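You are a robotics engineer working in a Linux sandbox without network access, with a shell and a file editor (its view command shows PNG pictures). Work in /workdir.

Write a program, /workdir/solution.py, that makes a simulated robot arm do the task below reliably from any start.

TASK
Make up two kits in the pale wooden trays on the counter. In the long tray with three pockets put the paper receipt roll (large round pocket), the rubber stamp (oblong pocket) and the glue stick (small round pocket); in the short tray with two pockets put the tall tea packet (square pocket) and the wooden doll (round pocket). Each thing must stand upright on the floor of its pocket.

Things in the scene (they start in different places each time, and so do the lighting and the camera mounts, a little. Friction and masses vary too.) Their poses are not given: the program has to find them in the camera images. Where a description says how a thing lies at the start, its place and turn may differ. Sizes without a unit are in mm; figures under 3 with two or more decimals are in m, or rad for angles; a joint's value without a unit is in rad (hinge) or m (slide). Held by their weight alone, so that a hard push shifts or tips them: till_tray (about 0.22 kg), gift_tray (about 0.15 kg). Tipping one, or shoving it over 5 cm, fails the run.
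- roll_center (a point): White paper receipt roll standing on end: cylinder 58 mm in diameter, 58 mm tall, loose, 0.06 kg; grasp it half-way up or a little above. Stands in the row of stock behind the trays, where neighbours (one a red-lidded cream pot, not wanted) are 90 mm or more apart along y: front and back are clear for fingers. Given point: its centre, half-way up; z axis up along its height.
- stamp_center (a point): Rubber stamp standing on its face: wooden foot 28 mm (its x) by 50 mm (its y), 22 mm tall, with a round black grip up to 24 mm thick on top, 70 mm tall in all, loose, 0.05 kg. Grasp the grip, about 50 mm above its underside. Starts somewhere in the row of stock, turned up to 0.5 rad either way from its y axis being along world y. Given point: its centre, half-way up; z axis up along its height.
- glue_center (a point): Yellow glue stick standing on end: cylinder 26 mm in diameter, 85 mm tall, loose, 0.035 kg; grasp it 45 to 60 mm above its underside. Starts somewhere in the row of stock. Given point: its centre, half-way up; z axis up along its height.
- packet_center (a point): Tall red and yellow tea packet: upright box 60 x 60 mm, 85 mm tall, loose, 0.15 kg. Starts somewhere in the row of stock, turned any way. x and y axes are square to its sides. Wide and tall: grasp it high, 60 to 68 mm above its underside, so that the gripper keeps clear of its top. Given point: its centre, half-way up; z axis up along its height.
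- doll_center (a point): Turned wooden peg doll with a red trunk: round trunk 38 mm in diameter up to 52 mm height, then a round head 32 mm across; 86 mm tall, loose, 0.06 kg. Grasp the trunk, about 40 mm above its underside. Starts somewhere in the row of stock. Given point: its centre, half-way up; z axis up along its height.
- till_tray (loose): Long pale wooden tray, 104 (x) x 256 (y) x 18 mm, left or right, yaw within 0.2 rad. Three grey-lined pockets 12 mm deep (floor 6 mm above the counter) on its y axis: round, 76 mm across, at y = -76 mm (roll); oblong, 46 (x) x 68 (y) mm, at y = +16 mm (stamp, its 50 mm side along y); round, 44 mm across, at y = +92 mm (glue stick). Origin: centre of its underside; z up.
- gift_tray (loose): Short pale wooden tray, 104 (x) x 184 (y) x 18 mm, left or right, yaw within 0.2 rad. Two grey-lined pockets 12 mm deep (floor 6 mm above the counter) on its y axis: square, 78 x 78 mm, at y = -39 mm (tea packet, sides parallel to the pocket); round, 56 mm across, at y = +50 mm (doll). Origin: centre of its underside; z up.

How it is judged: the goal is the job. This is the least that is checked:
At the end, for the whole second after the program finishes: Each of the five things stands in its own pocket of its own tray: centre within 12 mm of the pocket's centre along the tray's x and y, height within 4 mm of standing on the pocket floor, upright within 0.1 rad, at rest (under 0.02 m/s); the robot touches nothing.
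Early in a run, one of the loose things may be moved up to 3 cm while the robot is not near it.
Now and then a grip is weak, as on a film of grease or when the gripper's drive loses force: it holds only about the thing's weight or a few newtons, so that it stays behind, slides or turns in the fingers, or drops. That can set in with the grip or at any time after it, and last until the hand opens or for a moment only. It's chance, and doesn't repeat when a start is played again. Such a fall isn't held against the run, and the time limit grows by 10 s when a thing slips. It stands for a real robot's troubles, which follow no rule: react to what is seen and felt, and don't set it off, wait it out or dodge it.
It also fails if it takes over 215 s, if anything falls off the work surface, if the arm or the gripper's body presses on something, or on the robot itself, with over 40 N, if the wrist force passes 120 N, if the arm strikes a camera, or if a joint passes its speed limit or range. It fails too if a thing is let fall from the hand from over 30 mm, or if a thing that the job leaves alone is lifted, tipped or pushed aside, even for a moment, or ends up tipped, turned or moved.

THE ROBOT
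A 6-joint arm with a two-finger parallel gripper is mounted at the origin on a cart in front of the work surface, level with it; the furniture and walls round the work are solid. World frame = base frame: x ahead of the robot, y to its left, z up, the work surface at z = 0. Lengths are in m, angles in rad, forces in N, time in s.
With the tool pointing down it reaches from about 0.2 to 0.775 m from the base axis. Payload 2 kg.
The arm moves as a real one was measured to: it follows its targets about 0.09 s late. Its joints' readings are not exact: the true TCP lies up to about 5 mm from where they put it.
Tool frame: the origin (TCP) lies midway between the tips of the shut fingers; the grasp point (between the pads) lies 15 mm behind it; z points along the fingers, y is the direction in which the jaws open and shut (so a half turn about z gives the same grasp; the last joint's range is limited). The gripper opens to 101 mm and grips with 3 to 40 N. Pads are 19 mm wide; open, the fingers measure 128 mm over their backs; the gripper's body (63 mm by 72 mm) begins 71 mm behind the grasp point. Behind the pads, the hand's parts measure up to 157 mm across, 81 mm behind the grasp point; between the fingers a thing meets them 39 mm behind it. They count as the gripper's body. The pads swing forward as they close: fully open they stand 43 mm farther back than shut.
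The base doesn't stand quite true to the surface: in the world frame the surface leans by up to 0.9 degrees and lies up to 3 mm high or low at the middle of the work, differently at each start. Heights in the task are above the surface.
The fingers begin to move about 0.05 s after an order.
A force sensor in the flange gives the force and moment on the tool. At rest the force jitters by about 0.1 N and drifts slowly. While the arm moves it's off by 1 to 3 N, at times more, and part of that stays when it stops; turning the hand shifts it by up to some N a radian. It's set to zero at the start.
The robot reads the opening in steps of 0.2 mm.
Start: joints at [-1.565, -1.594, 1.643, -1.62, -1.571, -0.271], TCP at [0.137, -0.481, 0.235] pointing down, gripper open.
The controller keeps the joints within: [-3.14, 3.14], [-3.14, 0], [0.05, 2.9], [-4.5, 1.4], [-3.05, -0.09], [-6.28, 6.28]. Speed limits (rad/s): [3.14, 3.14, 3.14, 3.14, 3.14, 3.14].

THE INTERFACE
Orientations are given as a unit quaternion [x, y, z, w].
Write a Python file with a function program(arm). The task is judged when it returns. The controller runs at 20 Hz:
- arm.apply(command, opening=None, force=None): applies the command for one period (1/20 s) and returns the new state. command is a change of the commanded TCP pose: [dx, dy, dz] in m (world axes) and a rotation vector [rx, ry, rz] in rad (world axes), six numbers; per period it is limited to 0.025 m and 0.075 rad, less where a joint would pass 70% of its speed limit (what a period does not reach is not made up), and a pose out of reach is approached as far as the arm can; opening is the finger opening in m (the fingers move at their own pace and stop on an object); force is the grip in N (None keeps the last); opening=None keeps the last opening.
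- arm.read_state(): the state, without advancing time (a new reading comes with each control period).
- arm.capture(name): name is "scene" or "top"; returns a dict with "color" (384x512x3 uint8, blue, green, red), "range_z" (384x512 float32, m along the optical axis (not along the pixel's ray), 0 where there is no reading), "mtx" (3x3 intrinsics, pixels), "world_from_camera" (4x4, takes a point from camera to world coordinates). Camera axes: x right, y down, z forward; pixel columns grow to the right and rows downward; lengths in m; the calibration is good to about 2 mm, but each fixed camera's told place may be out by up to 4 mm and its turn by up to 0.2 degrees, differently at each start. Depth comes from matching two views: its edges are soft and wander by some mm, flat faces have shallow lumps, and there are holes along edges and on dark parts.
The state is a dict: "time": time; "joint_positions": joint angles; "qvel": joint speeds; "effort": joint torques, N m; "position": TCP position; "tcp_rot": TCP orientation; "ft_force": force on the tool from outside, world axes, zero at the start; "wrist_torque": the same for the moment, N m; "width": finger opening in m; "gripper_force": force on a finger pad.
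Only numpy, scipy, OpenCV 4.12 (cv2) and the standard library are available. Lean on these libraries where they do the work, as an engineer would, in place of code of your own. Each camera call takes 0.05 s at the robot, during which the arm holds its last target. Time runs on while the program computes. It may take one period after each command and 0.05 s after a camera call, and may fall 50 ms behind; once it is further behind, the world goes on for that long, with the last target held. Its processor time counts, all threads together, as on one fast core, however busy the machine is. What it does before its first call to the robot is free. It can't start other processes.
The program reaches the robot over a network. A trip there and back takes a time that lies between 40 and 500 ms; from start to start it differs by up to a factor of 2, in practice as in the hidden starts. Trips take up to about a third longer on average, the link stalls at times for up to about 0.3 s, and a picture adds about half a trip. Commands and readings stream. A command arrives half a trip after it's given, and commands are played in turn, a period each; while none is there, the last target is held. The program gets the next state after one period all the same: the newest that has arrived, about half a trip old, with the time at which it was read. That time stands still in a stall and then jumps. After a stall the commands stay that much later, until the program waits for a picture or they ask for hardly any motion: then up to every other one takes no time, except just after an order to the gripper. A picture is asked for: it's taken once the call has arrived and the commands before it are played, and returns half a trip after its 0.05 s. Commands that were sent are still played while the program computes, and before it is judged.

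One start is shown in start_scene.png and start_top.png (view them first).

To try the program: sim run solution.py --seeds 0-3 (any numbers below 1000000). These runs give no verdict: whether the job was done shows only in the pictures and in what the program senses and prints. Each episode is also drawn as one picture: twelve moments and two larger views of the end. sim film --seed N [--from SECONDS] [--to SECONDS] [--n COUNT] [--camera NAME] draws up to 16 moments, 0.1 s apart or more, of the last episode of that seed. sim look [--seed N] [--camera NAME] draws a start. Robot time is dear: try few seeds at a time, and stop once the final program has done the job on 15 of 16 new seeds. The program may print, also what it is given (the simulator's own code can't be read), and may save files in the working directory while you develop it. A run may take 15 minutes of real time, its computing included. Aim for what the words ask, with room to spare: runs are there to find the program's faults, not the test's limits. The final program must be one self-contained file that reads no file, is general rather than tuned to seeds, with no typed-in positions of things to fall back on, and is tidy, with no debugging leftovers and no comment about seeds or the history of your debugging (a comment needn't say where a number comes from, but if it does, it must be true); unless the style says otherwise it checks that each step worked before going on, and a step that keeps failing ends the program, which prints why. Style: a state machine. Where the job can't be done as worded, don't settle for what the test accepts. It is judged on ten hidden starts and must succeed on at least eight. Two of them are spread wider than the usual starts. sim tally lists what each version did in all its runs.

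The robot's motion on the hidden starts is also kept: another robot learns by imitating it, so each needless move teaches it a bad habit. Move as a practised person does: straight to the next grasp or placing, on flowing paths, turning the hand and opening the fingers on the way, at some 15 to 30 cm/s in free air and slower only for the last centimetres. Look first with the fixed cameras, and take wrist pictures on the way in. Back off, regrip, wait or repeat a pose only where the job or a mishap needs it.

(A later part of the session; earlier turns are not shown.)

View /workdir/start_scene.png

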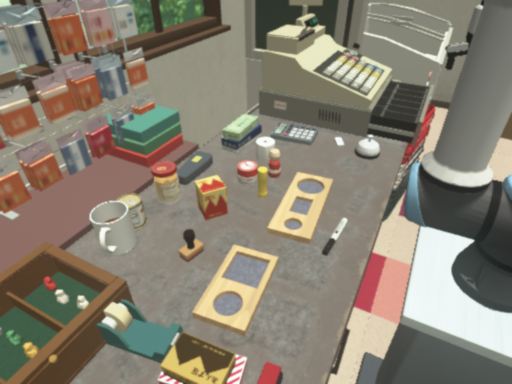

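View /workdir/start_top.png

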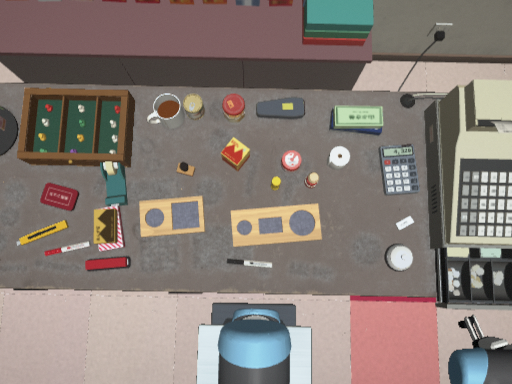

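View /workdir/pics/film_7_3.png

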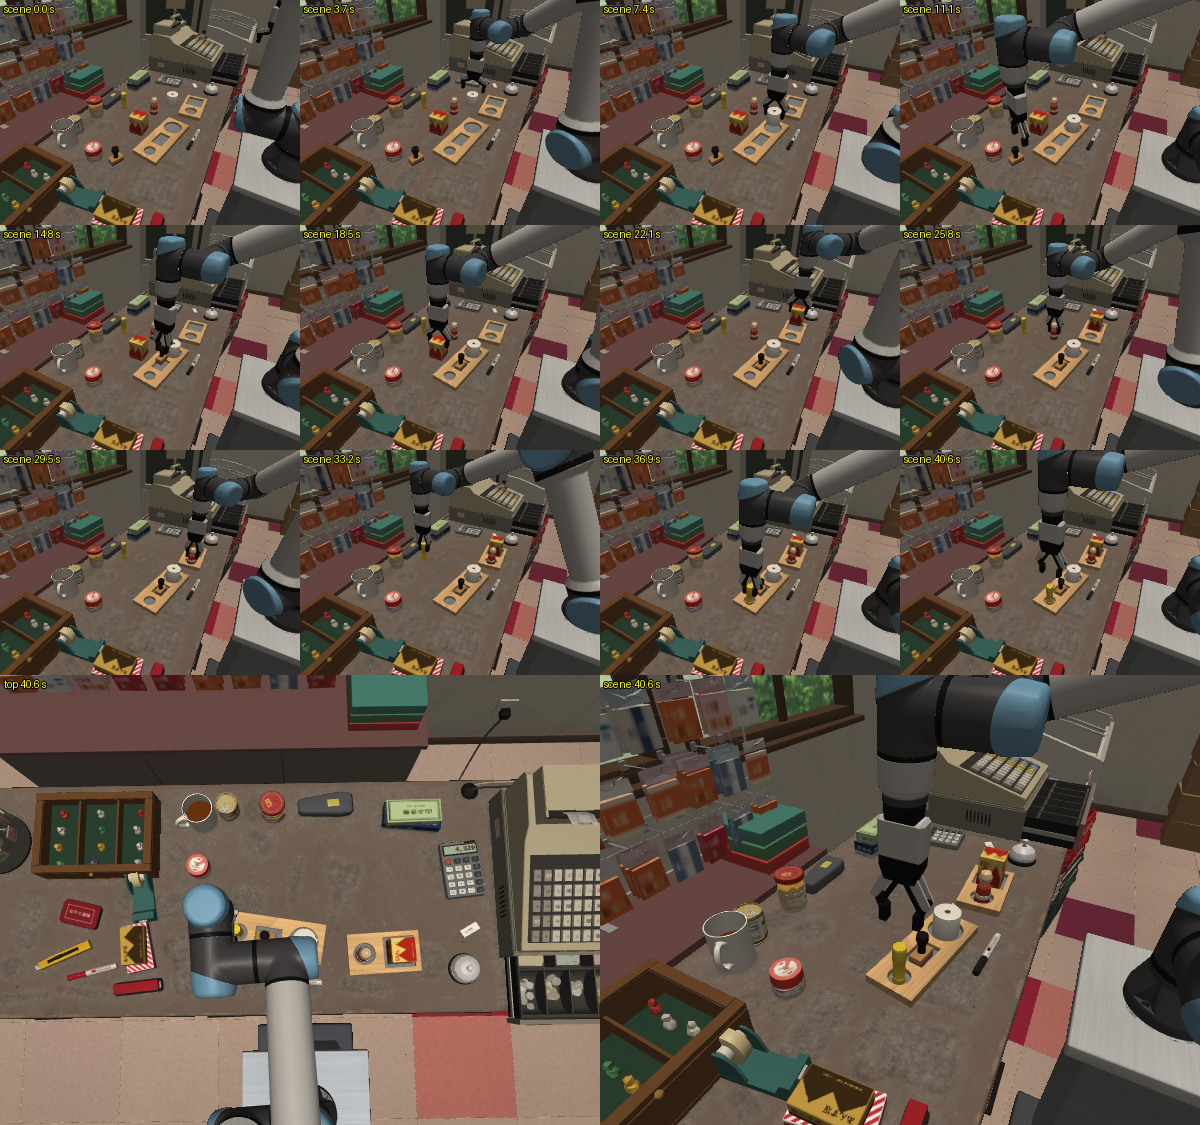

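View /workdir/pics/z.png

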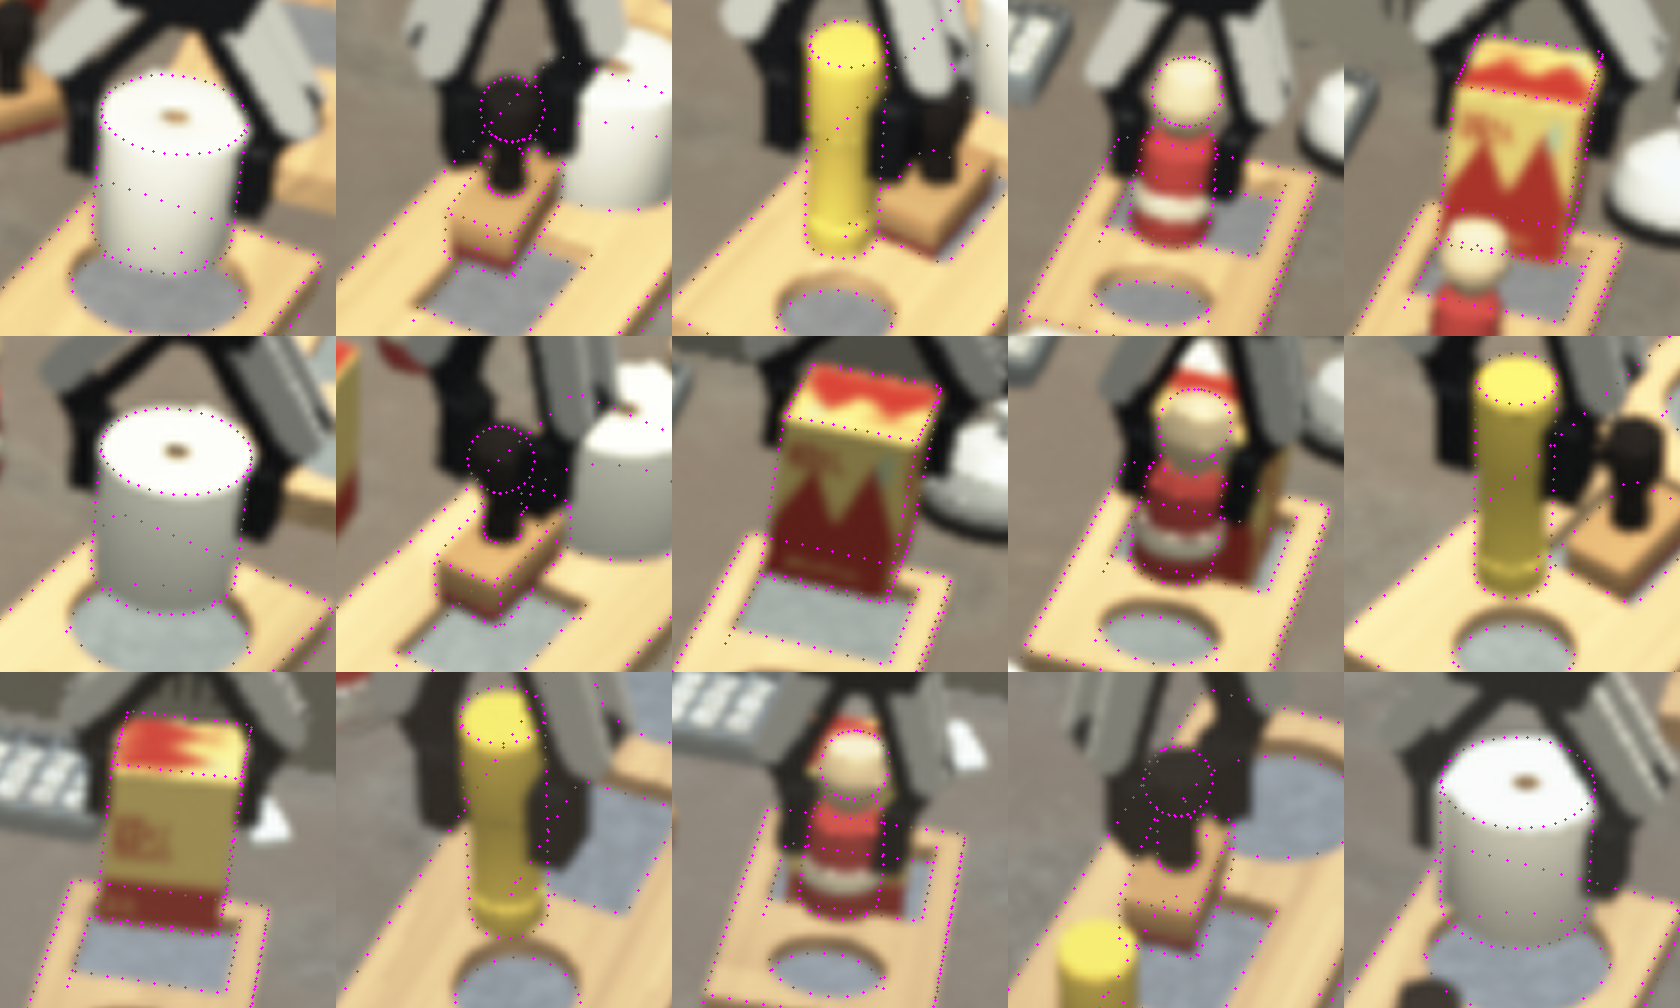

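```bash
cd /workdir; cat > t5.py <<'E'
from dv import *
from scipy.optimize import minimize
import sys
def log(*a): pass
D=[]
for f in sorted(glob.glob('data/r*.pkl')):
    a=Replay(f);w=World(Robot(a));vs=[View(w.cameras[e[2]],e[3]) for e in a.pics[:2]];D.append((w,vs,a.pics[:2]))
def evalu(n,sh,verbose=False):
    out=[]
    for w,vs,_ in D:
        bl=w.bodies(n)
        j=fit(sh,w.poses[n],vs,blockers=bl,windows=(2,1.5,1,1,.7,.7))
        if verbose:
            t,s=[fit(sh,j.pose,[v],blockers=bl) for v in vs]
            print('  q %.2f %.2f  s %.0f %.0f'%(t.quality,s.quality,t.support,s.support),((s.pose-t.pose)[:2,3]*1000).round(1),round(yaw_of(s.pose)-yaw_of(t.pose),2) if THINGS[n].symmetry else '')
        ws=[v.edge_offsets(*v.outline(sh,j.pose,bl),.7)[2] for v in vs]
        out.append(np.mean(np.concatenate(ws)))
    return np.mean(out)
M={'packet':(lambda p:Shape((block(p[0],p[0],p[1],p[2]),RED|YELLOW|WOOD)),[60,0,85]),
'roll':(lambda p:Shape((turned((p[0],p[1]),(p[0],p[2])),WHITE|GREY)),[29,0,58]),
'glue':(lambda p:Shape((turned((p[0],p[1]),(p[3],p[2])),YELLOW)),[13,0,85,13]),
'doll':(lambda p:Shape((turned((p[0],0),(p[1],18),(p[2],45),(p[3],p[4])),RED),(ball(p[5],p[6]),PALE|WOOD)),[18,18.5,16,11,53,15.5,70]),
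'stamp':(lambda p:Shape((block(p[0],p[1],p[2],p[3]),WOOD|RED),(turned((p[4],p[3]),(p[5],48)),BLACK),(ball(p[6],p[7]),BLACK)),[28,50,0,22,7,7,12,58])}
n=sys.argv[1];mk,p=M[n];p=np.array(p,float)
best=evalu(n,mk(p),True);print(n,best)
for step in (1.5,1,.5):
    for i in range(len(p)):
        for d in (step,-step):
            while True:
                q=p.copy();q[i]+=d;v=evalu(n,mk(q))
                if v>best+.001: best,p=v,q
                else: break
print(n,p,best);evalu(n,mk(p),True)
E
for n in packet roll glue doll; do python3 t5.py $n > /tmp/$n.txt & done; python3 t5.py stamp > /tmp/stamp.txt; wait; cat /tmp/{packet,roll,glue,doll,stamp}.txt
```

```text
start till tray q0.96 s190 at [444. -59.   0.] ax [-0.  0.  1.] yaw 0.07
start gift tray q0.95 s169 at [372. 216.   0.] ax [ 0. -0.  1.] yaw 0.01
start packet q0.85 s99 at [637. 215.  -0.] ax [-0.  0.  1.] yaw -0.65
start roll q0.81 s64 at [551. 246.   0.] ax [-0. -0.  1.] yaw 0.00
start doll q0.70 s35 at [ 573. -188.   -0.] ax [ 0. -0.  1.] yaw 0.04
start glue q0.88 s41 at [613. -17.  -0.] ax [-0.  0.  1.] yaw 0.28
start stamp q0.85 s72 at [537.  99.  -0.] ax [-0. -0.  1.] yaw -0.04
start till tray q0.96 s207 at [ 424. -117.    0.] ax [-0.  0.  1.] yaw 0.01
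start gift tray q0.92 s169 at [481. 213.   0.] ax [-0. -0.  1.] yaw 0.04
start packet q0.87 s96 at [551.  13.  -0.] ax [-0. -0.  1.] yaw -0.25
start roll q0.83 s58 at [ 613. -101.    0.] ax [-0. -0.  1.] yaw 0.00
start doll q0.68 s42 at [642. 267.   0.] ax [ 0. -0.  1.] yaw 0.06
start glue q0.60 s59 at [648. 202.  -0.] ax [-0. -0.  1.] yaw 0.30
start stamp q0.80 s77 at [676.  -4.  -0.] ax [-0.  0.  1.] yaw 0.06
start till tray q0.95 s191 at [424.  25.   0.] ax [-0. -0.  1.] yaw -0.12
start gift tray q0.89 s171 at [ 414. -244.    0.] ax [-0.  0.  1.] yaw 0.06
start packet q0.80 s89 at [ 581. -241.   -0.] ax [-0. -0.  1.] yaw -0.09
start roll q0.82 s62 at [532. -67.   0.] ax [-0.  0.  1.] yaw -0.02
start doll q0.75 s32 at [585. 179.   0.] ax [0. 0. 1.] yaw -0.05
start glue q0.74 s47 at [563.  84.  -0.] ax [-0. -0.  1.] yaw -0.31
start stamp q0.88 s64 at [ 527. -154.   -0.] ax [-0.  0.  1.] yaw -0.66
start till tray q0.96 s192 at [436.  72.   0.] ax [-0.  0.  1.] yaw -0.16
start gift tray q0.92 s170 at [ 394. -209.    0.] ax [-0.  0.  1.] yaw 0.05
start packet q0.89 s89 at [551.  65.  -0.] ax [-0.  0.  1.] yaw 0.06
start roll q0.80 s62 at [ 504. -199.    0.] ax [-0.  0.  1.] yaw 0.11
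start doll q0.66 s29 at [549. -78.   0.] ax [ 0. -0.  1.] yaw -0.06
start glue q0.81 s41 at [698. -50.  -0.] ax [-0.  0.  1.] yaw -0.36
start stamp q0.71 s75 at [540. 248.  -0.] ax [-0. -0.  1.] yaw -0.47
start till tray q0.95 s189 at [481. 128.   0.] ax [-0. -0.  1.] yaw 0.05
start gift tray q0.90 s169 at [ 449. -217.    0.] ax [-0.  0.  1.] yaw 0.17
start packet q0.79 s94 at [ 629. -168.   -0.] ax [-0. -0.  1.] yaw -0.93
start roll q0.77 s61 at [651. 215.   0.] ax [ 0. -0.  1.] yaw -0.12
start doll q0.74 s40 at [623. -35.   0.] ax [ 0. -0.  1.] yaw -0.07
start glue q0.81 s47 at [666.  15.  -0.] ax [-0.  0.  1.] yaw -0.16
start stamp q0.82 s66 at [ 583. -259.   -0.] ax [-0.  0.  1.] yaw -0.78
  q 0.87 0.85  s 99 83 [-0.3 -1.2] 0.04
  q 0.87 0.84  s 96 100 [ 0.7 -1.8] -0.07
  q 0.80 0.88  s 90 88 [-0.2 -0.7] 0.02
  q 0.89 0.80  s 88 95 [-0.3 -0.6] 0.01
  q 0.80 0.88  s 94 101 [-0.3  0.1] -0.04
packet 0.7588589196108682
packet [58.5  1.5 85. ] 0.8222070722221699
  q 0.88 0.86  s 96 86 [-0.7 -0.3] 0.04
  q 0.87 0.89  s 97 110 [ 0.3 -0.4] -0.07
  q 0.86 0.90  s 90 92 [-0.5  0.4] -0.02
  q 0.92 0.83  s 93 103 [-0.1  0.4] -0.05
  q 0.83 0.89  s 95 105 [-0.9  1.3] -0.03
start till tray q0.96 s190 at [444. -59.   0.] ax [-0.  0.  1.] yaw 0.07
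start gift tray q0.95 s169 at [372. 216.   0.] ax [ 0. -0.  1.] yaw 0.01
start packet q0.85 s99 at [637. 215.  -0.] ax [-0.  0.  1.] yaw -0.65
start roll q0.81 s64 at [551. 246.   0.] ax [-0. -0.  1.] yaw 0.00
start doll q0.70 s35 at [ 573. -188.   -0.] ax [ 0. -0.  1.] yaw 0.04
start glue q0.88 s41 at [613. -17.  -0.] ax [-0.  0.  1.] yaw 0.28
start stamp q0.85 s72 at [537.  99.  -0.] ax [-0. -0.  1.] yaw -0.04
start till tray q0.96 s207 at [ 424. -117.    0.] ax [-0.  0.  1.] yaw 0.01
start gift tray q0.92 s169 at [481. 213.   0.] ax [-0. -0.  1.] yaw 0.04
start packet q0.87 s96 at [551.  13.  -0.] ax [-0. -0.  1.] yaw -0.25
start roll q0.83 s58 at [ 613. -101.    0.] ax [-0. -0.  1.] yaw 0.00
start doll q0.68 s42 at [642. 267.   0.] ax [ 0. -0.  1.] yaw 0.06
start glue q0.60 s59 at [648. 202.  -0.] ax [-0. -0.  1.] yaw 0.30
start stamp q0.80 s77 at [676.  -4.  -0.] ax [-0.  0.  1.] yaw 0.06
start till tray q0.95 s191 at [424.  25.   0.] ax [-0. -0.  1.] yaw -0.12
start gift tray q0.89 s171 at [ 414. -244.    0.] ax [-0.  0.  1.] yaw 0.06
start packet q0.80 s89 at [ 581. -241.   -0.] ax [-0. -0.  1.] yaw -0.09
start roll q0.82 s62 at [532. -67.   0.] ax [-0.  0.  1.] yaw -0.02
start doll q0.75 s32 at [585. 179.   0.] ax [0. 0. 1.] yaw -0.05
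start glue q0.74 s47 at [563.  84.  -0.] ax [-0. -0.  1.] yaw -0.31
start stamp q0.88 s64 at [ 527. -154.   -0.] ax [-0.  0.  1.] yaw -0.66
start till tray q0.96 s192 at [436.  72.   0.] ax [-0.  0.  1.] yaw -0.16
start gift tray q0.92 s170 at [ 394. -209.    0.] ax [-0.  0.  1.] yaw 0.05
start packet q0.89 s89 at [551.  65.  -0.] ax [-0.  0.  1.] yaw 0.06
start roll q0.80 s62 at [ 504. -199.    0.] ax [-0.  0.  1.] yaw 0.11
start doll q0.66 s29 at [549. -78.   0.] ax [ 0. -0.  1.] yaw -0.06
start glue q0.81 s41 at [698. -50.  -0.] ax [-0.  0.  1.] yaw -0.36
start stamp q0.71 s75 at [540. 248.  -0.] ax [-0. -0.  1.] yaw -0.47
start till tray q0.95 s189 at [481. 128.   0.] ax [-0. -0.  1.] yaw 0.05
start gift tray q0.90 s169 at [ 449. -217.    0.] ax [-0.  0.  1.] yaw 0.17
start packet q0.79 s94 at [ 629. -168.   -0.] ax [-0. -0.  1.] yaw -0.93
start roll q0.77 s61 at [651. 215.   0.] ax [ 0. -0.  1.] yaw -0.12
start doll q0.74 s40 at [623. -35.   0.] ax [ 0. -0.  1.] yaw -0.07
start glue q0.81 s47 at [666.  15.  -0.] ax [-0.  0.  1.] yaw -0.16
start stamp q0.82 s66 at [ 583. -259.   -0.] ax [-0.  0.  1.] yaw -0.78
  q 0.82 0.69  s 65 45 [-0.1  0.4] 
  q 0.83 0.76  s 58 42 [-1.1  0.5] 
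  q 0.82 0.80  s 62 59 [-0.8 -0.2] 
  q 0.82 0.79  s 63 56 [-0.6  1.1] 
  q 0.74 0.70  s 60 46 [-1.7 -1.5] 
roll 0.6828900130144354
roll [29.5  1.5 58. ] 0.7167208861807339
  q 0.86 0.74  s 65 49 [-0.3  0.4] 
  q 0.86 0.83  s 59 42 [-1.2  0.6] 
  q 0.87 0.81  s 64 58 [-1.3  0.5] 
  q 0.85 0.81  s 65 56 [-0.8  1.4] 
  q 0.87 0.73  s 62 47 [-2.  -1.2] 
start till tray q0.96 s190 at [444. -59.   0.] ax [-0.  0.  1.] yaw 0.07
start gift tray q0.95 s169 at [372. 216.   0.] ax [ 0. -0.  1.] yaw 0.01
start packet q0.85 s99 at [637. 215.  -0.] ax [-0.  0.  1.] yaw -0.65
start roll q0.81 s64 at [551. 246.   0.] ax [-0. -0.  1.] yaw 0.00
start doll q0.70 s35 at [ 573. -188.   -0.] ax [ 0. -0.  1.] yaw 0.04
start glue q0.88 s41 at [613. -17.  -0.] ax [-0.  0.  1.] yaw 0.28
start stamp q0.85 s72 at [537.  99.  -0.] ax [-0. -0.  1.] yaw -0.04
start till tray q0.96 s207 at [ 424. -117.    0.] ax [-0.  0.  1.] yaw 0.01
start gift tray q0.92 s169 at [481. 213.   0.] ax [-0. -0.  1.] yaw 0.04
start packet q0.87 s96 at [551.  13.  -0.] ax [-0. -0.  1.] yaw -0.25
start roll q0.83 s58 at [ 613. -101.    0.] ax [-0. -0.  1.] yaw 0.00
start doll q0.68 s42 at [642. 267.   0.] ax [ 0. -0.  1.] yaw 0.06
start glue q0.60 s59 at [648. 202.  -0.] ax [-0. -0.  1.] yaw 0.30
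start stamp q0.80 s77 at [676.  -4.  -0.] ax [-0.  0.  1.] yaw 0.06
start till tray q0.95 s191 at [424.  25.   0.] ax [-0. -0.  1.] yaw -0.12
start gift tray q0.89 s171 at [ 414. -244.    0.] ax [-0.  0.  1.] yaw 0.06
start packet q0.80 s89 at [ 581. -241.   -0.] ax [-0. -0.  1.] yaw -0.09
start roll q0.82 s62 at [532. -67.   0.] ax [-0.  0.  1.] yaw -0.02
start doll q0.75 s32 at [585. 179.   0.] ax [0. 0. 1.] yaw -0.05
start glue q0.74 s47 at [563.  84.  -0.] ax [-0. -0.  1.] yaw -0.31
start stamp q0.88 s64 at [ 527. -154.   -0.] ax [-0.  0.  1.] yaw -0.66
start till tray q0.96 s192 at [436.  72.   0.] ax [-0.  0.  1.] yaw -0.16
start gift tray q0.92 s170 at [ 394. -209.    0.] ax [-0.  0.  1.] yaw 0.05
start packet q0.89 s89 at [551.  65.  -0.] ax [-0.  0.  1.] yaw 0.06
start roll q0.80 s62 at [ 504. -199.    0.] ax [-0.  0.  1.] yaw 0.11
start doll q0.66 s29 at [549. -78.   0.] ax [ 0. -0.  1.] yaw -0.06
start glue q0.81 s41 at [698. -50.  -0.] ax [-0.  0.  1.] yaw -0.36
start stamp q0.71 s75 at [540. 248.  -0.] ax [-0. -0.  1.] yaw -0.47
start till tray q0.95 s189 at [481. 128.   0.] ax [-0. -0.  1.] yaw 0.05
start gift tray q0.90 s169 at [ 449. -217.    0.] ax [-0.  0.  1.] yaw 0.17
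start packet q0.79 s94 at [ 629. -168.   -0.] ax [-0. -0.  1.] yaw -0.93
start roll q0.77 s61 at [651. 215.   0.] ax [ 0. -0.  1.] yaw -0.12
start doll q0.74 s40 at [623. -35.   0.] ax [ 0. -0.  1.] yaw -0.07
start glue q0.81 s47 at [666.  15.  -0.] ax [-0.  0.  1.] yaw -0.16
start stamp q0.82 s66 at [ 583. -259.   -0.] ax [-0.  0.  1.] yaw -0.78
  q 0.88 0.83  s 43 57 [-1.4  0.3] 
  q 0.61 0.86  s 55 59 [0.1 0.2] 
  q 0.77 0.80  s 44 50 [-0.1  0.2] 
  q 0.75 0.83  s 41 58 [-0.2 -0.2] 
  q 0.73 0.82  s 48 54 [-1.8  0.4] 
glue 0.7759621186129031
glue [10.5 -0.5 83.5 12.5] 0.8945178758021237
  q 0.79 0.92  s 39 61 [-1.2  0.2] 
  q 0.64 0.91  s 57 61 [0.9 0.3] 
  q 0.67 0.91  s 40 59 [-0.2  0.2] 
  q 0.89 0.92  s 42 61 [ 0.4 -0.8] 
  q 0.77 0.93  s 32 61 [-1.3 -0.2] 
start till tray q0.96 s190 at [444. -59.   0.] ax [-0.  0.  1.] yaw 0.07
start gift tray q0.95 s169 at [372. 216.   0.] ax [ 0. -0.  1.] yaw 0.01
start packet q0.85 s99 at [637. 215.  -0.] ax [-0.  0.  1.] yaw -0.65
start roll q0.81 s64 at [551. 246.   0.] ax [-0. -0.  1.] yaw 0.00
start doll q0.70 s35 at [ 573. -188.   -0.] ax [ 0. -0.  1.] yaw 0.04
start glue q0.88 s41 at [613. -17.  -0.] ax [-0.  0.  1.] yaw 0.28
start stamp q0.85 s72 at [537.  99.  -0.] ax [-0. -0.  1.] yaw -0.04
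start till tray q0.96 s207 at [ 424. -117.    0.] ax [-0.  0.  1.] yaw 0.01
start gift tray q0.92 s169 at [481. 213.   0.] ax [-0. -0.  1.] yaw 0.04
start packet q0.87 s96 at [551.  13.  -0.] ax [-0. -0.  1.] yaw -0.25
start roll q0.83 s58 at [ 613. -101.    0.] ax [-0. -0.  1.] yaw 0.00
start doll q0.68 s42 at [642. 267.   0.] ax [ 0. -0.  1.] yaw 0.06
start glue q0.60 s59 at [648. 202.  -0.] ax [-0. -0.  1.] yaw 0.30
start stamp q0.80 s77 at [676.  -4.  -0.] ax [-0.  0.  1.] yaw 0.06
start till tray q0.95 s191 at [424.  25.   0.] ax [-0. -0.  1.] yaw -0.12
start gift tray q0.89 s171 at [ 414. -244.    0.] ax [-0.  0.  1.] yaw 0.06
start packet q0.80 s89 at [ 581. -241.   -0.] ax [-0. -0.  1.] yaw -0.09
start roll q0.82 s62 at [532. -67.   0.] ax [-0.  0.  1.] yaw -0.02
start doll q0.75 s32 at [585. 179.   0.] ax [0. 0. 1.] yaw -0.05
start glue q0.74 s47 at [563.  84.  -0.] ax [-0. -0.  1.] yaw -0.31
start stamp q0.88 s64 at [ 527. -154.   -0.] ax [-0.  0.  1.] yaw -0.66
start till tray q0.96 s192 at [436.  72.   0.] ax [-0.  0.  1.] yaw -0.16
start gift tray q0.92 s170 at [ 394. -209.    0.] ax [-0.  0.  1.] yaw 0.05
start packet q0.89 s89 at [551.  65.  -0.] ax [-0.  0.  1.] yaw 0.06
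start roll q0.80 s62 at [ 504. -199.    0.] ax [-0.  0.  1.] yaw 0.11
start doll q0.66 s29 at [549. -78.   0.] ax [ 0. -0.  1.] yaw -0.06
start glue q0.81 s41 at [698. -50.  -0.] ax [-0.  0.  1.] yaw -0.36
start stamp q0.71 s75 at [540. 248.  -0.] ax [-0. -0.  1.] yaw -0.47
start till tray q0.95 s189 at [481. 128.   0.] ax [-0. -0.  1.] yaw 0.05
start gift tray q0.90 s169 at [ 449. -217.    0.] ax [-0.  0.  1.] yaw 0.17
start packet q0.79 s94 at [ 629. -168.   -0.] ax [-0. -0.  1.] yaw -0.93
start roll q0.77 s61 at [651. 215.   0.] ax [ 0. -0.  1.] yaw -0.12
start doll q0.74 s40 at [623. -35.   0.] ax [ 0. -0.  1.] yaw -0.07
start glue q0.81 s47 at [666.  15.  -0.] ax [-0.  0.  1.] yaw -0.16
start stamp q0.82 s66 at [ 583. -259.   -0.] ax [-0.  0.  1.] yaw -0.78
  q 0.69 0.57  s 35 51 [ 0.4 -3.8] 
  q 0.68 0.58  s 43 41 [ 2.2 -0.3] 
  q 0.76 0.63  s 31 48 [ 2.9 -2. ] 
  q 0.67 0.55  s 30 46 [ 1.4 -4.8] 
  q 0.71 0.64  s 42 50 [ 0.1 -1.4] 
doll 0.668333819943929
doll [17.  16.  14.5  9.5 53.  15.5 71.5] 0.7298670568658144
  q 0.76 0.65  s 32 54 [ 1.  -3.8] 
  q 0.72 0.66  s 38 44 [1.9 1.3] 
  q 0.66 0.76  s 27 53 [ 2.4 -0.7] 
  q 0.74 0.63  s 24 50 [ 2.  -4.4] 
  q 0.62 0.74  s 33 53 [ 0.9 -1.4] 
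start till tray q0.96 s190 at [444. -59.   0.] ax [-0.  0.  1.] yaw 0.07
start gift tray q0.95 s169 at [372. 216.   0.] ax [ 0. -0.  1.] yaw 0.01
start packet q0.85 s99 at [637. 215.  -0.] ax [-0.  0.  1.] yaw -0.65
start roll q0.81 s64 at [551. 246.   0.] ax [-0. -0.  1.] yaw 0.00
start doll q0.70 s35 at [ 573. -188.   -0.] ax [ 0. -0.  1.] yaw 0.04
start glue q0.88 s41 at [613. -17.  -0.] ax [-0.  0.  1.] yaw 0.28
start stamp q0.85 s72 at [537.  99.  -0.] ax [-0. -0.  1.] yaw -0.04
start till tray q0.96 s207 at [ 424. -117.    0.] ax [-0.  0.  1.] yaw 0.01
start gift tray q0.92 s169 at [481. 213.   0.] ax [-0. -0.  1.] yaw 0.04
start packet q0.87 s96 at [551.  13.  -0.] ax [-0. -0.  1.] yaw -0.25
start roll q0.83 s58 at [ 613. -101.    0.] ax [-0. -0.  1.] yaw 0.00
start doll q0.68 s42 at [642. 267.   0.] ax [ 0. -0.  1.] yaw 0.06
start glue q0.60 s59 at [648. 202.  -0.] ax [-0. -0.  1.] yaw 0.30
start stamp q0.80 s77 at [676.  -4.  -0.] ax [-0.  0.  1.] yaw 0.06
start till tray q0.95 s191 at [424.  25.   0.] ax [-0. -0.  1.] yaw -0.12
start gift tray q0.89 s171 at [ 414. -244.    0.] ax [-0.  0.  1.] yaw 0.06
start packet q0.80 s89 at [ 581. -241.   -0.] ax [-0. -0.  1.] yaw -0.09
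start roll q0.82 s62 at [532. -67.   0.] ax [-0.  0.  1.] yaw -0.02
start doll q0.75 s32 at [585. 179.   0.] ax [0. 0. 1.] yaw -0.05
start glue q0.74 s47 at [563.  84.  -0.] ax [-0. -0.  1.] yaw -0.31
start stamp q0.88 s64 at [ 527. -154.   -0.] ax [-0.  0.  1.] yaw -0.66
start till tray q0.96 s192 at [436.  72.   0.] ax [-0.  0.  1.] yaw -0.16
start gift tray q0.92 s170 at [ 394. -209.    0.] ax [-0.  0.  1.] yaw 0.05
start packet q0.89 s89 at [551.  65.  -0.] ax [-0.  0.  1.] yaw 0.06
start roll q0.80 s62 at [ 504. -199.    0.] ax [-0.  0.  1.] yaw 0.11
start doll q0.66 s29 at [549. -78.   0.] ax [ 0. -0.  1.] yaw -0.06
start glue q0.81 s41 at [698. -50.  -0.] ax [-0.  0.  1.] yaw -0.36
start stamp q0.71 s75 at [540. 248.  -0.] ax [-0. -0.  1.] yaw -0.47
start till tray q0.95 s189 at [481. 128.   0.] ax [-0. -0.  1.] yaw 0.05
start gift tray q0.90 s169 at [ 449. -217.    0.] ax [-0.  0.  1.] yaw 0.17
start packet q0.79 s94 at [ 629. -168.   -0.] ax [-0. -0.  1.] yaw -0.93
start roll q0.77 s61 at [651. 215.   0.] ax [ 0. -0.  1.] yaw -0.12
start doll q0.74 s40 at [623. -35.   0.] ax [ 0. -0.  1.] yaw -0.07
start glue q0.81 s47 at [666.  15.  -0.] ax [-0.  0.  1.] yaw -0.16
start stamp q0.82 s66 at [ 583. -259.   -0.] ax [-0.  0.  1.] yaw -0.78
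  q 0.84 0.76  s 72 83 [-1.2  0.2] 0.06
  q 0.80 0.73  s 77 88 [-0.3  0.3] 0.08
  q 0.87 0.74  s 65 58 [-1.1  2. ] 0.07
  q 0.71 0.74  s 75 81 [0.4 0.2] 0.01
  q 0.82 0.74  s 66 85 [-1.2  2.8] -0.11
stamp 0.732449828879526
stamp [27.5 48.5  1.5 20.5  7.   6.  12.5 56.5] 0.8127720607876554
  q 0.91 0.77  s 73 88 [-1.2 -0. ] 0.03
  q 0.80 0.80  s 79 92 [-0.3 -0.6] 0.05
  q 0.90 0.78  s 67 60 [-0.9  0.4] -0.04
  q 0.81 0.82  s 78 91 [ 0.7 -0.5] 0.01
  q 0.82 0.74  s 68 87 [-1.2  2.3] -0.12
```

```bash
cd /workdir; sed -i 's/^def log(\*a): pass/import dv; dv.log=lambda *a:None/' t5.py t4.py; python3 - <<'E'
s=open('t5.py').read()
s=s.replace("n=sys.argv[1]","""M['glue']=(lambda p:Shape((turned((p[0],.5),(p[0],p[1])),YELLOW),(turned((p[2],p[1]),(p[2],p[3])),YELLOW),(turned((p[4],p[3]),(p[4],p[5])),YELLOW)),[12.5,9,11,56,12.5,84])
M['glue2']=(lambda p:Shape((turned((p[0],.5),(p[0],p[1]),(p[2]-1,p[1]+3)),YELLOW),(turned((p[2],1),(p[2],70)),YELLOW),(turned((p[2]-1,p[3]-4),(p[4],p[3]),(p[4],p[5])),YELLOW)),[12.5,9,11,56,12.5,84])
M['doll']=(lambda p:Shape((turned((p[0],p[10]),(p[0],p[7]),(p[2],p[9]),(p[3],p[4])),RED),(turned((p[1],p[7]),(p[1],p[8])),PALE),(ball(p[5],p[6]),PALE|WOOD)),[17,18,15,9.5,53,15.5,71,14,23,45,1])
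M['doll2']=(lambda p:Shape((turned((p[0],p[10]),(p[0],p[7]),(p[2],p[9]),(p[3],p[4])),RED),(turned((p[1],p[7]),(p[1],p[8])),PALE),(ball(p[5],p[6]),PALE|WOOD)),[17.5,18,15,9.5,53,15.5,71,18,27,45,1])
n=sys.argv[1]""")
open('t5.py','w').write(s)
E
for n in glue glue2 doll doll2; do python3 t5.py $n > /tmp/$n.txt & done; wait; cat /tmp/{glue,glue2,doll,doll2}.txt
```

```text
  q 0.78 0.89  s 47 83 [-1.  1.] 
  q 0.51 0.87  s 73 77 [0.7 1.2] 
  q 0.72 0.84  s 57 76 [-0.2  1.5] 
  q 0.75 0.85  s 54 82 [0.2 0.6] 
  q 0.82 0.87  s 57 79 [-1.4  1.3] 
glue 0.7897088810592193
glue [12.5  6.5 11.  56.  12.5 84. ] 0.8047444058136168
  q 0.77 0.86  s 39 84 [-1.  -0.2] 
  q 0.58 0.82  s 73 77 [-0.1  1.7] 
  q 0.73 0.86  s 58 80 [0.2 1.1] 
  q 0.85 0.89  s 54 83 [ 0.4 -0.2] 
  q 0.82 0.88  s 57 78 [-1.4  1.1] 
  q 0.69 0.64  s 43 69 [ 1.8 -3.4] 
  q 0.63 0.65  s 47 53 [1.9 0.9] 
  q 0.67 0.71  s 38 64 [ 3.7 -1.4] 
  q 0.62 0.59  s 45 61 [ 3.2 -5.9] 
  q 0.69 0.63  s 48 66 [ 0.8 -3. ] 
doll 0.6446914985671717
doll [18.5 15.  15.   9.5 56.  15.5 73.5 14.  23.  45.   2.5] 0.7335806673234548
  q 0.70 0.59  s 31 52 [ 0.3 -0.9] 
  q 0.58 0.59  s 38 42 [1.7 1.6] 
  q 0.60 0.69  s 31 50 [1.2 1. ] 
  q 0.63 0.61  s 27 47 [ 0.9 -2.4] 
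  q 0.63 0.67  s 32 51 [ 0.2 -0.8] 
Traceback (most recent call last):
  File "/workdir/t5.py", line 29, in <module>
    best=evalu(n,mk(p),True);print(n,best)
  File "/workdir/t5.py", line 12, in evalu
    j=fit(sh,w.poses[n],vs,blockers=bl,windows=(2,1.5,1,1,.7,.7))
             ~~~~~~~^^^
KeyError: 'glue2'
Traceback (most recent call last):
  File "/workdir/t5.py", line 29, in <module>
    best=evalu(n,mk(p),True);print(n,best)
  File "/workdir/t5.py", line 12, in evalu
    j=fit(sh,w.poses[n],vs,blockers=bl,windows=(2,1.5,1,1,.7,.7))
             ~~~~~~~^^^
KeyError: 'doll2'
```

```bash
cd /workdir; cat > t6.py <<'E'
from dv import *
import dv; dv.log=lambda *a:None
ims=[]
for f,n in (('data/r26963079.pkl','doll'),('data/r27138414.pkl','doll'),('data/r27141555.pkl','doll'),('data/r26963079.pkl','glue'),('data/r27141555.pkl','stamp')):
    a=Replay(f);w=World(Robot(a));v=View(w.cameras['scene'],a.pics[1][3]);X=w.poses[n]
    side=unit(np.cross(UP,v.eye-X[:3,3]))
    g=lattice(np.arange(100,-20,-.2),np.arange(-32,32,.2))*MM
    P=X[:3,3]+g[:,:1]*UP+g[:,1:]*side
    im=cv2.remap(a.pics[1][3]['color'],v.project(P)[0].reshape(600,320,2).astype('float32'),None,cv2.INTER_LANCZOS4)
    for z in range(-10,100,10): cv2.line(im,(0,(100-z)*5),(25,(100-z)*5),(255,255,255));cv2.putText(im,str(z),(27,(100-z)*5+4),0,.4,(255,255,255))
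    for x in range(-20,21,10): cv2.line(im,(160+5*x,585),(160+5*x,600),(255,255,255))
    e=unit(v.eye-X[:3,3]-.04*UP);print(n,'tan elev',e[2]/norm(e[:2]))
    ims.append(im)
cv2.imwrite('pics/z.png',np.hstack(ims))
E
python3 t6.py
```

View /workdir/pics/z.png

```text
doll tan elev 0.917303583819805
doll tan elev 0.9088532739727938
doll tan elev 0.669021162838682
glue tan elev 0.8399022803272379
stamp tan elev 1.0600123287780228
```

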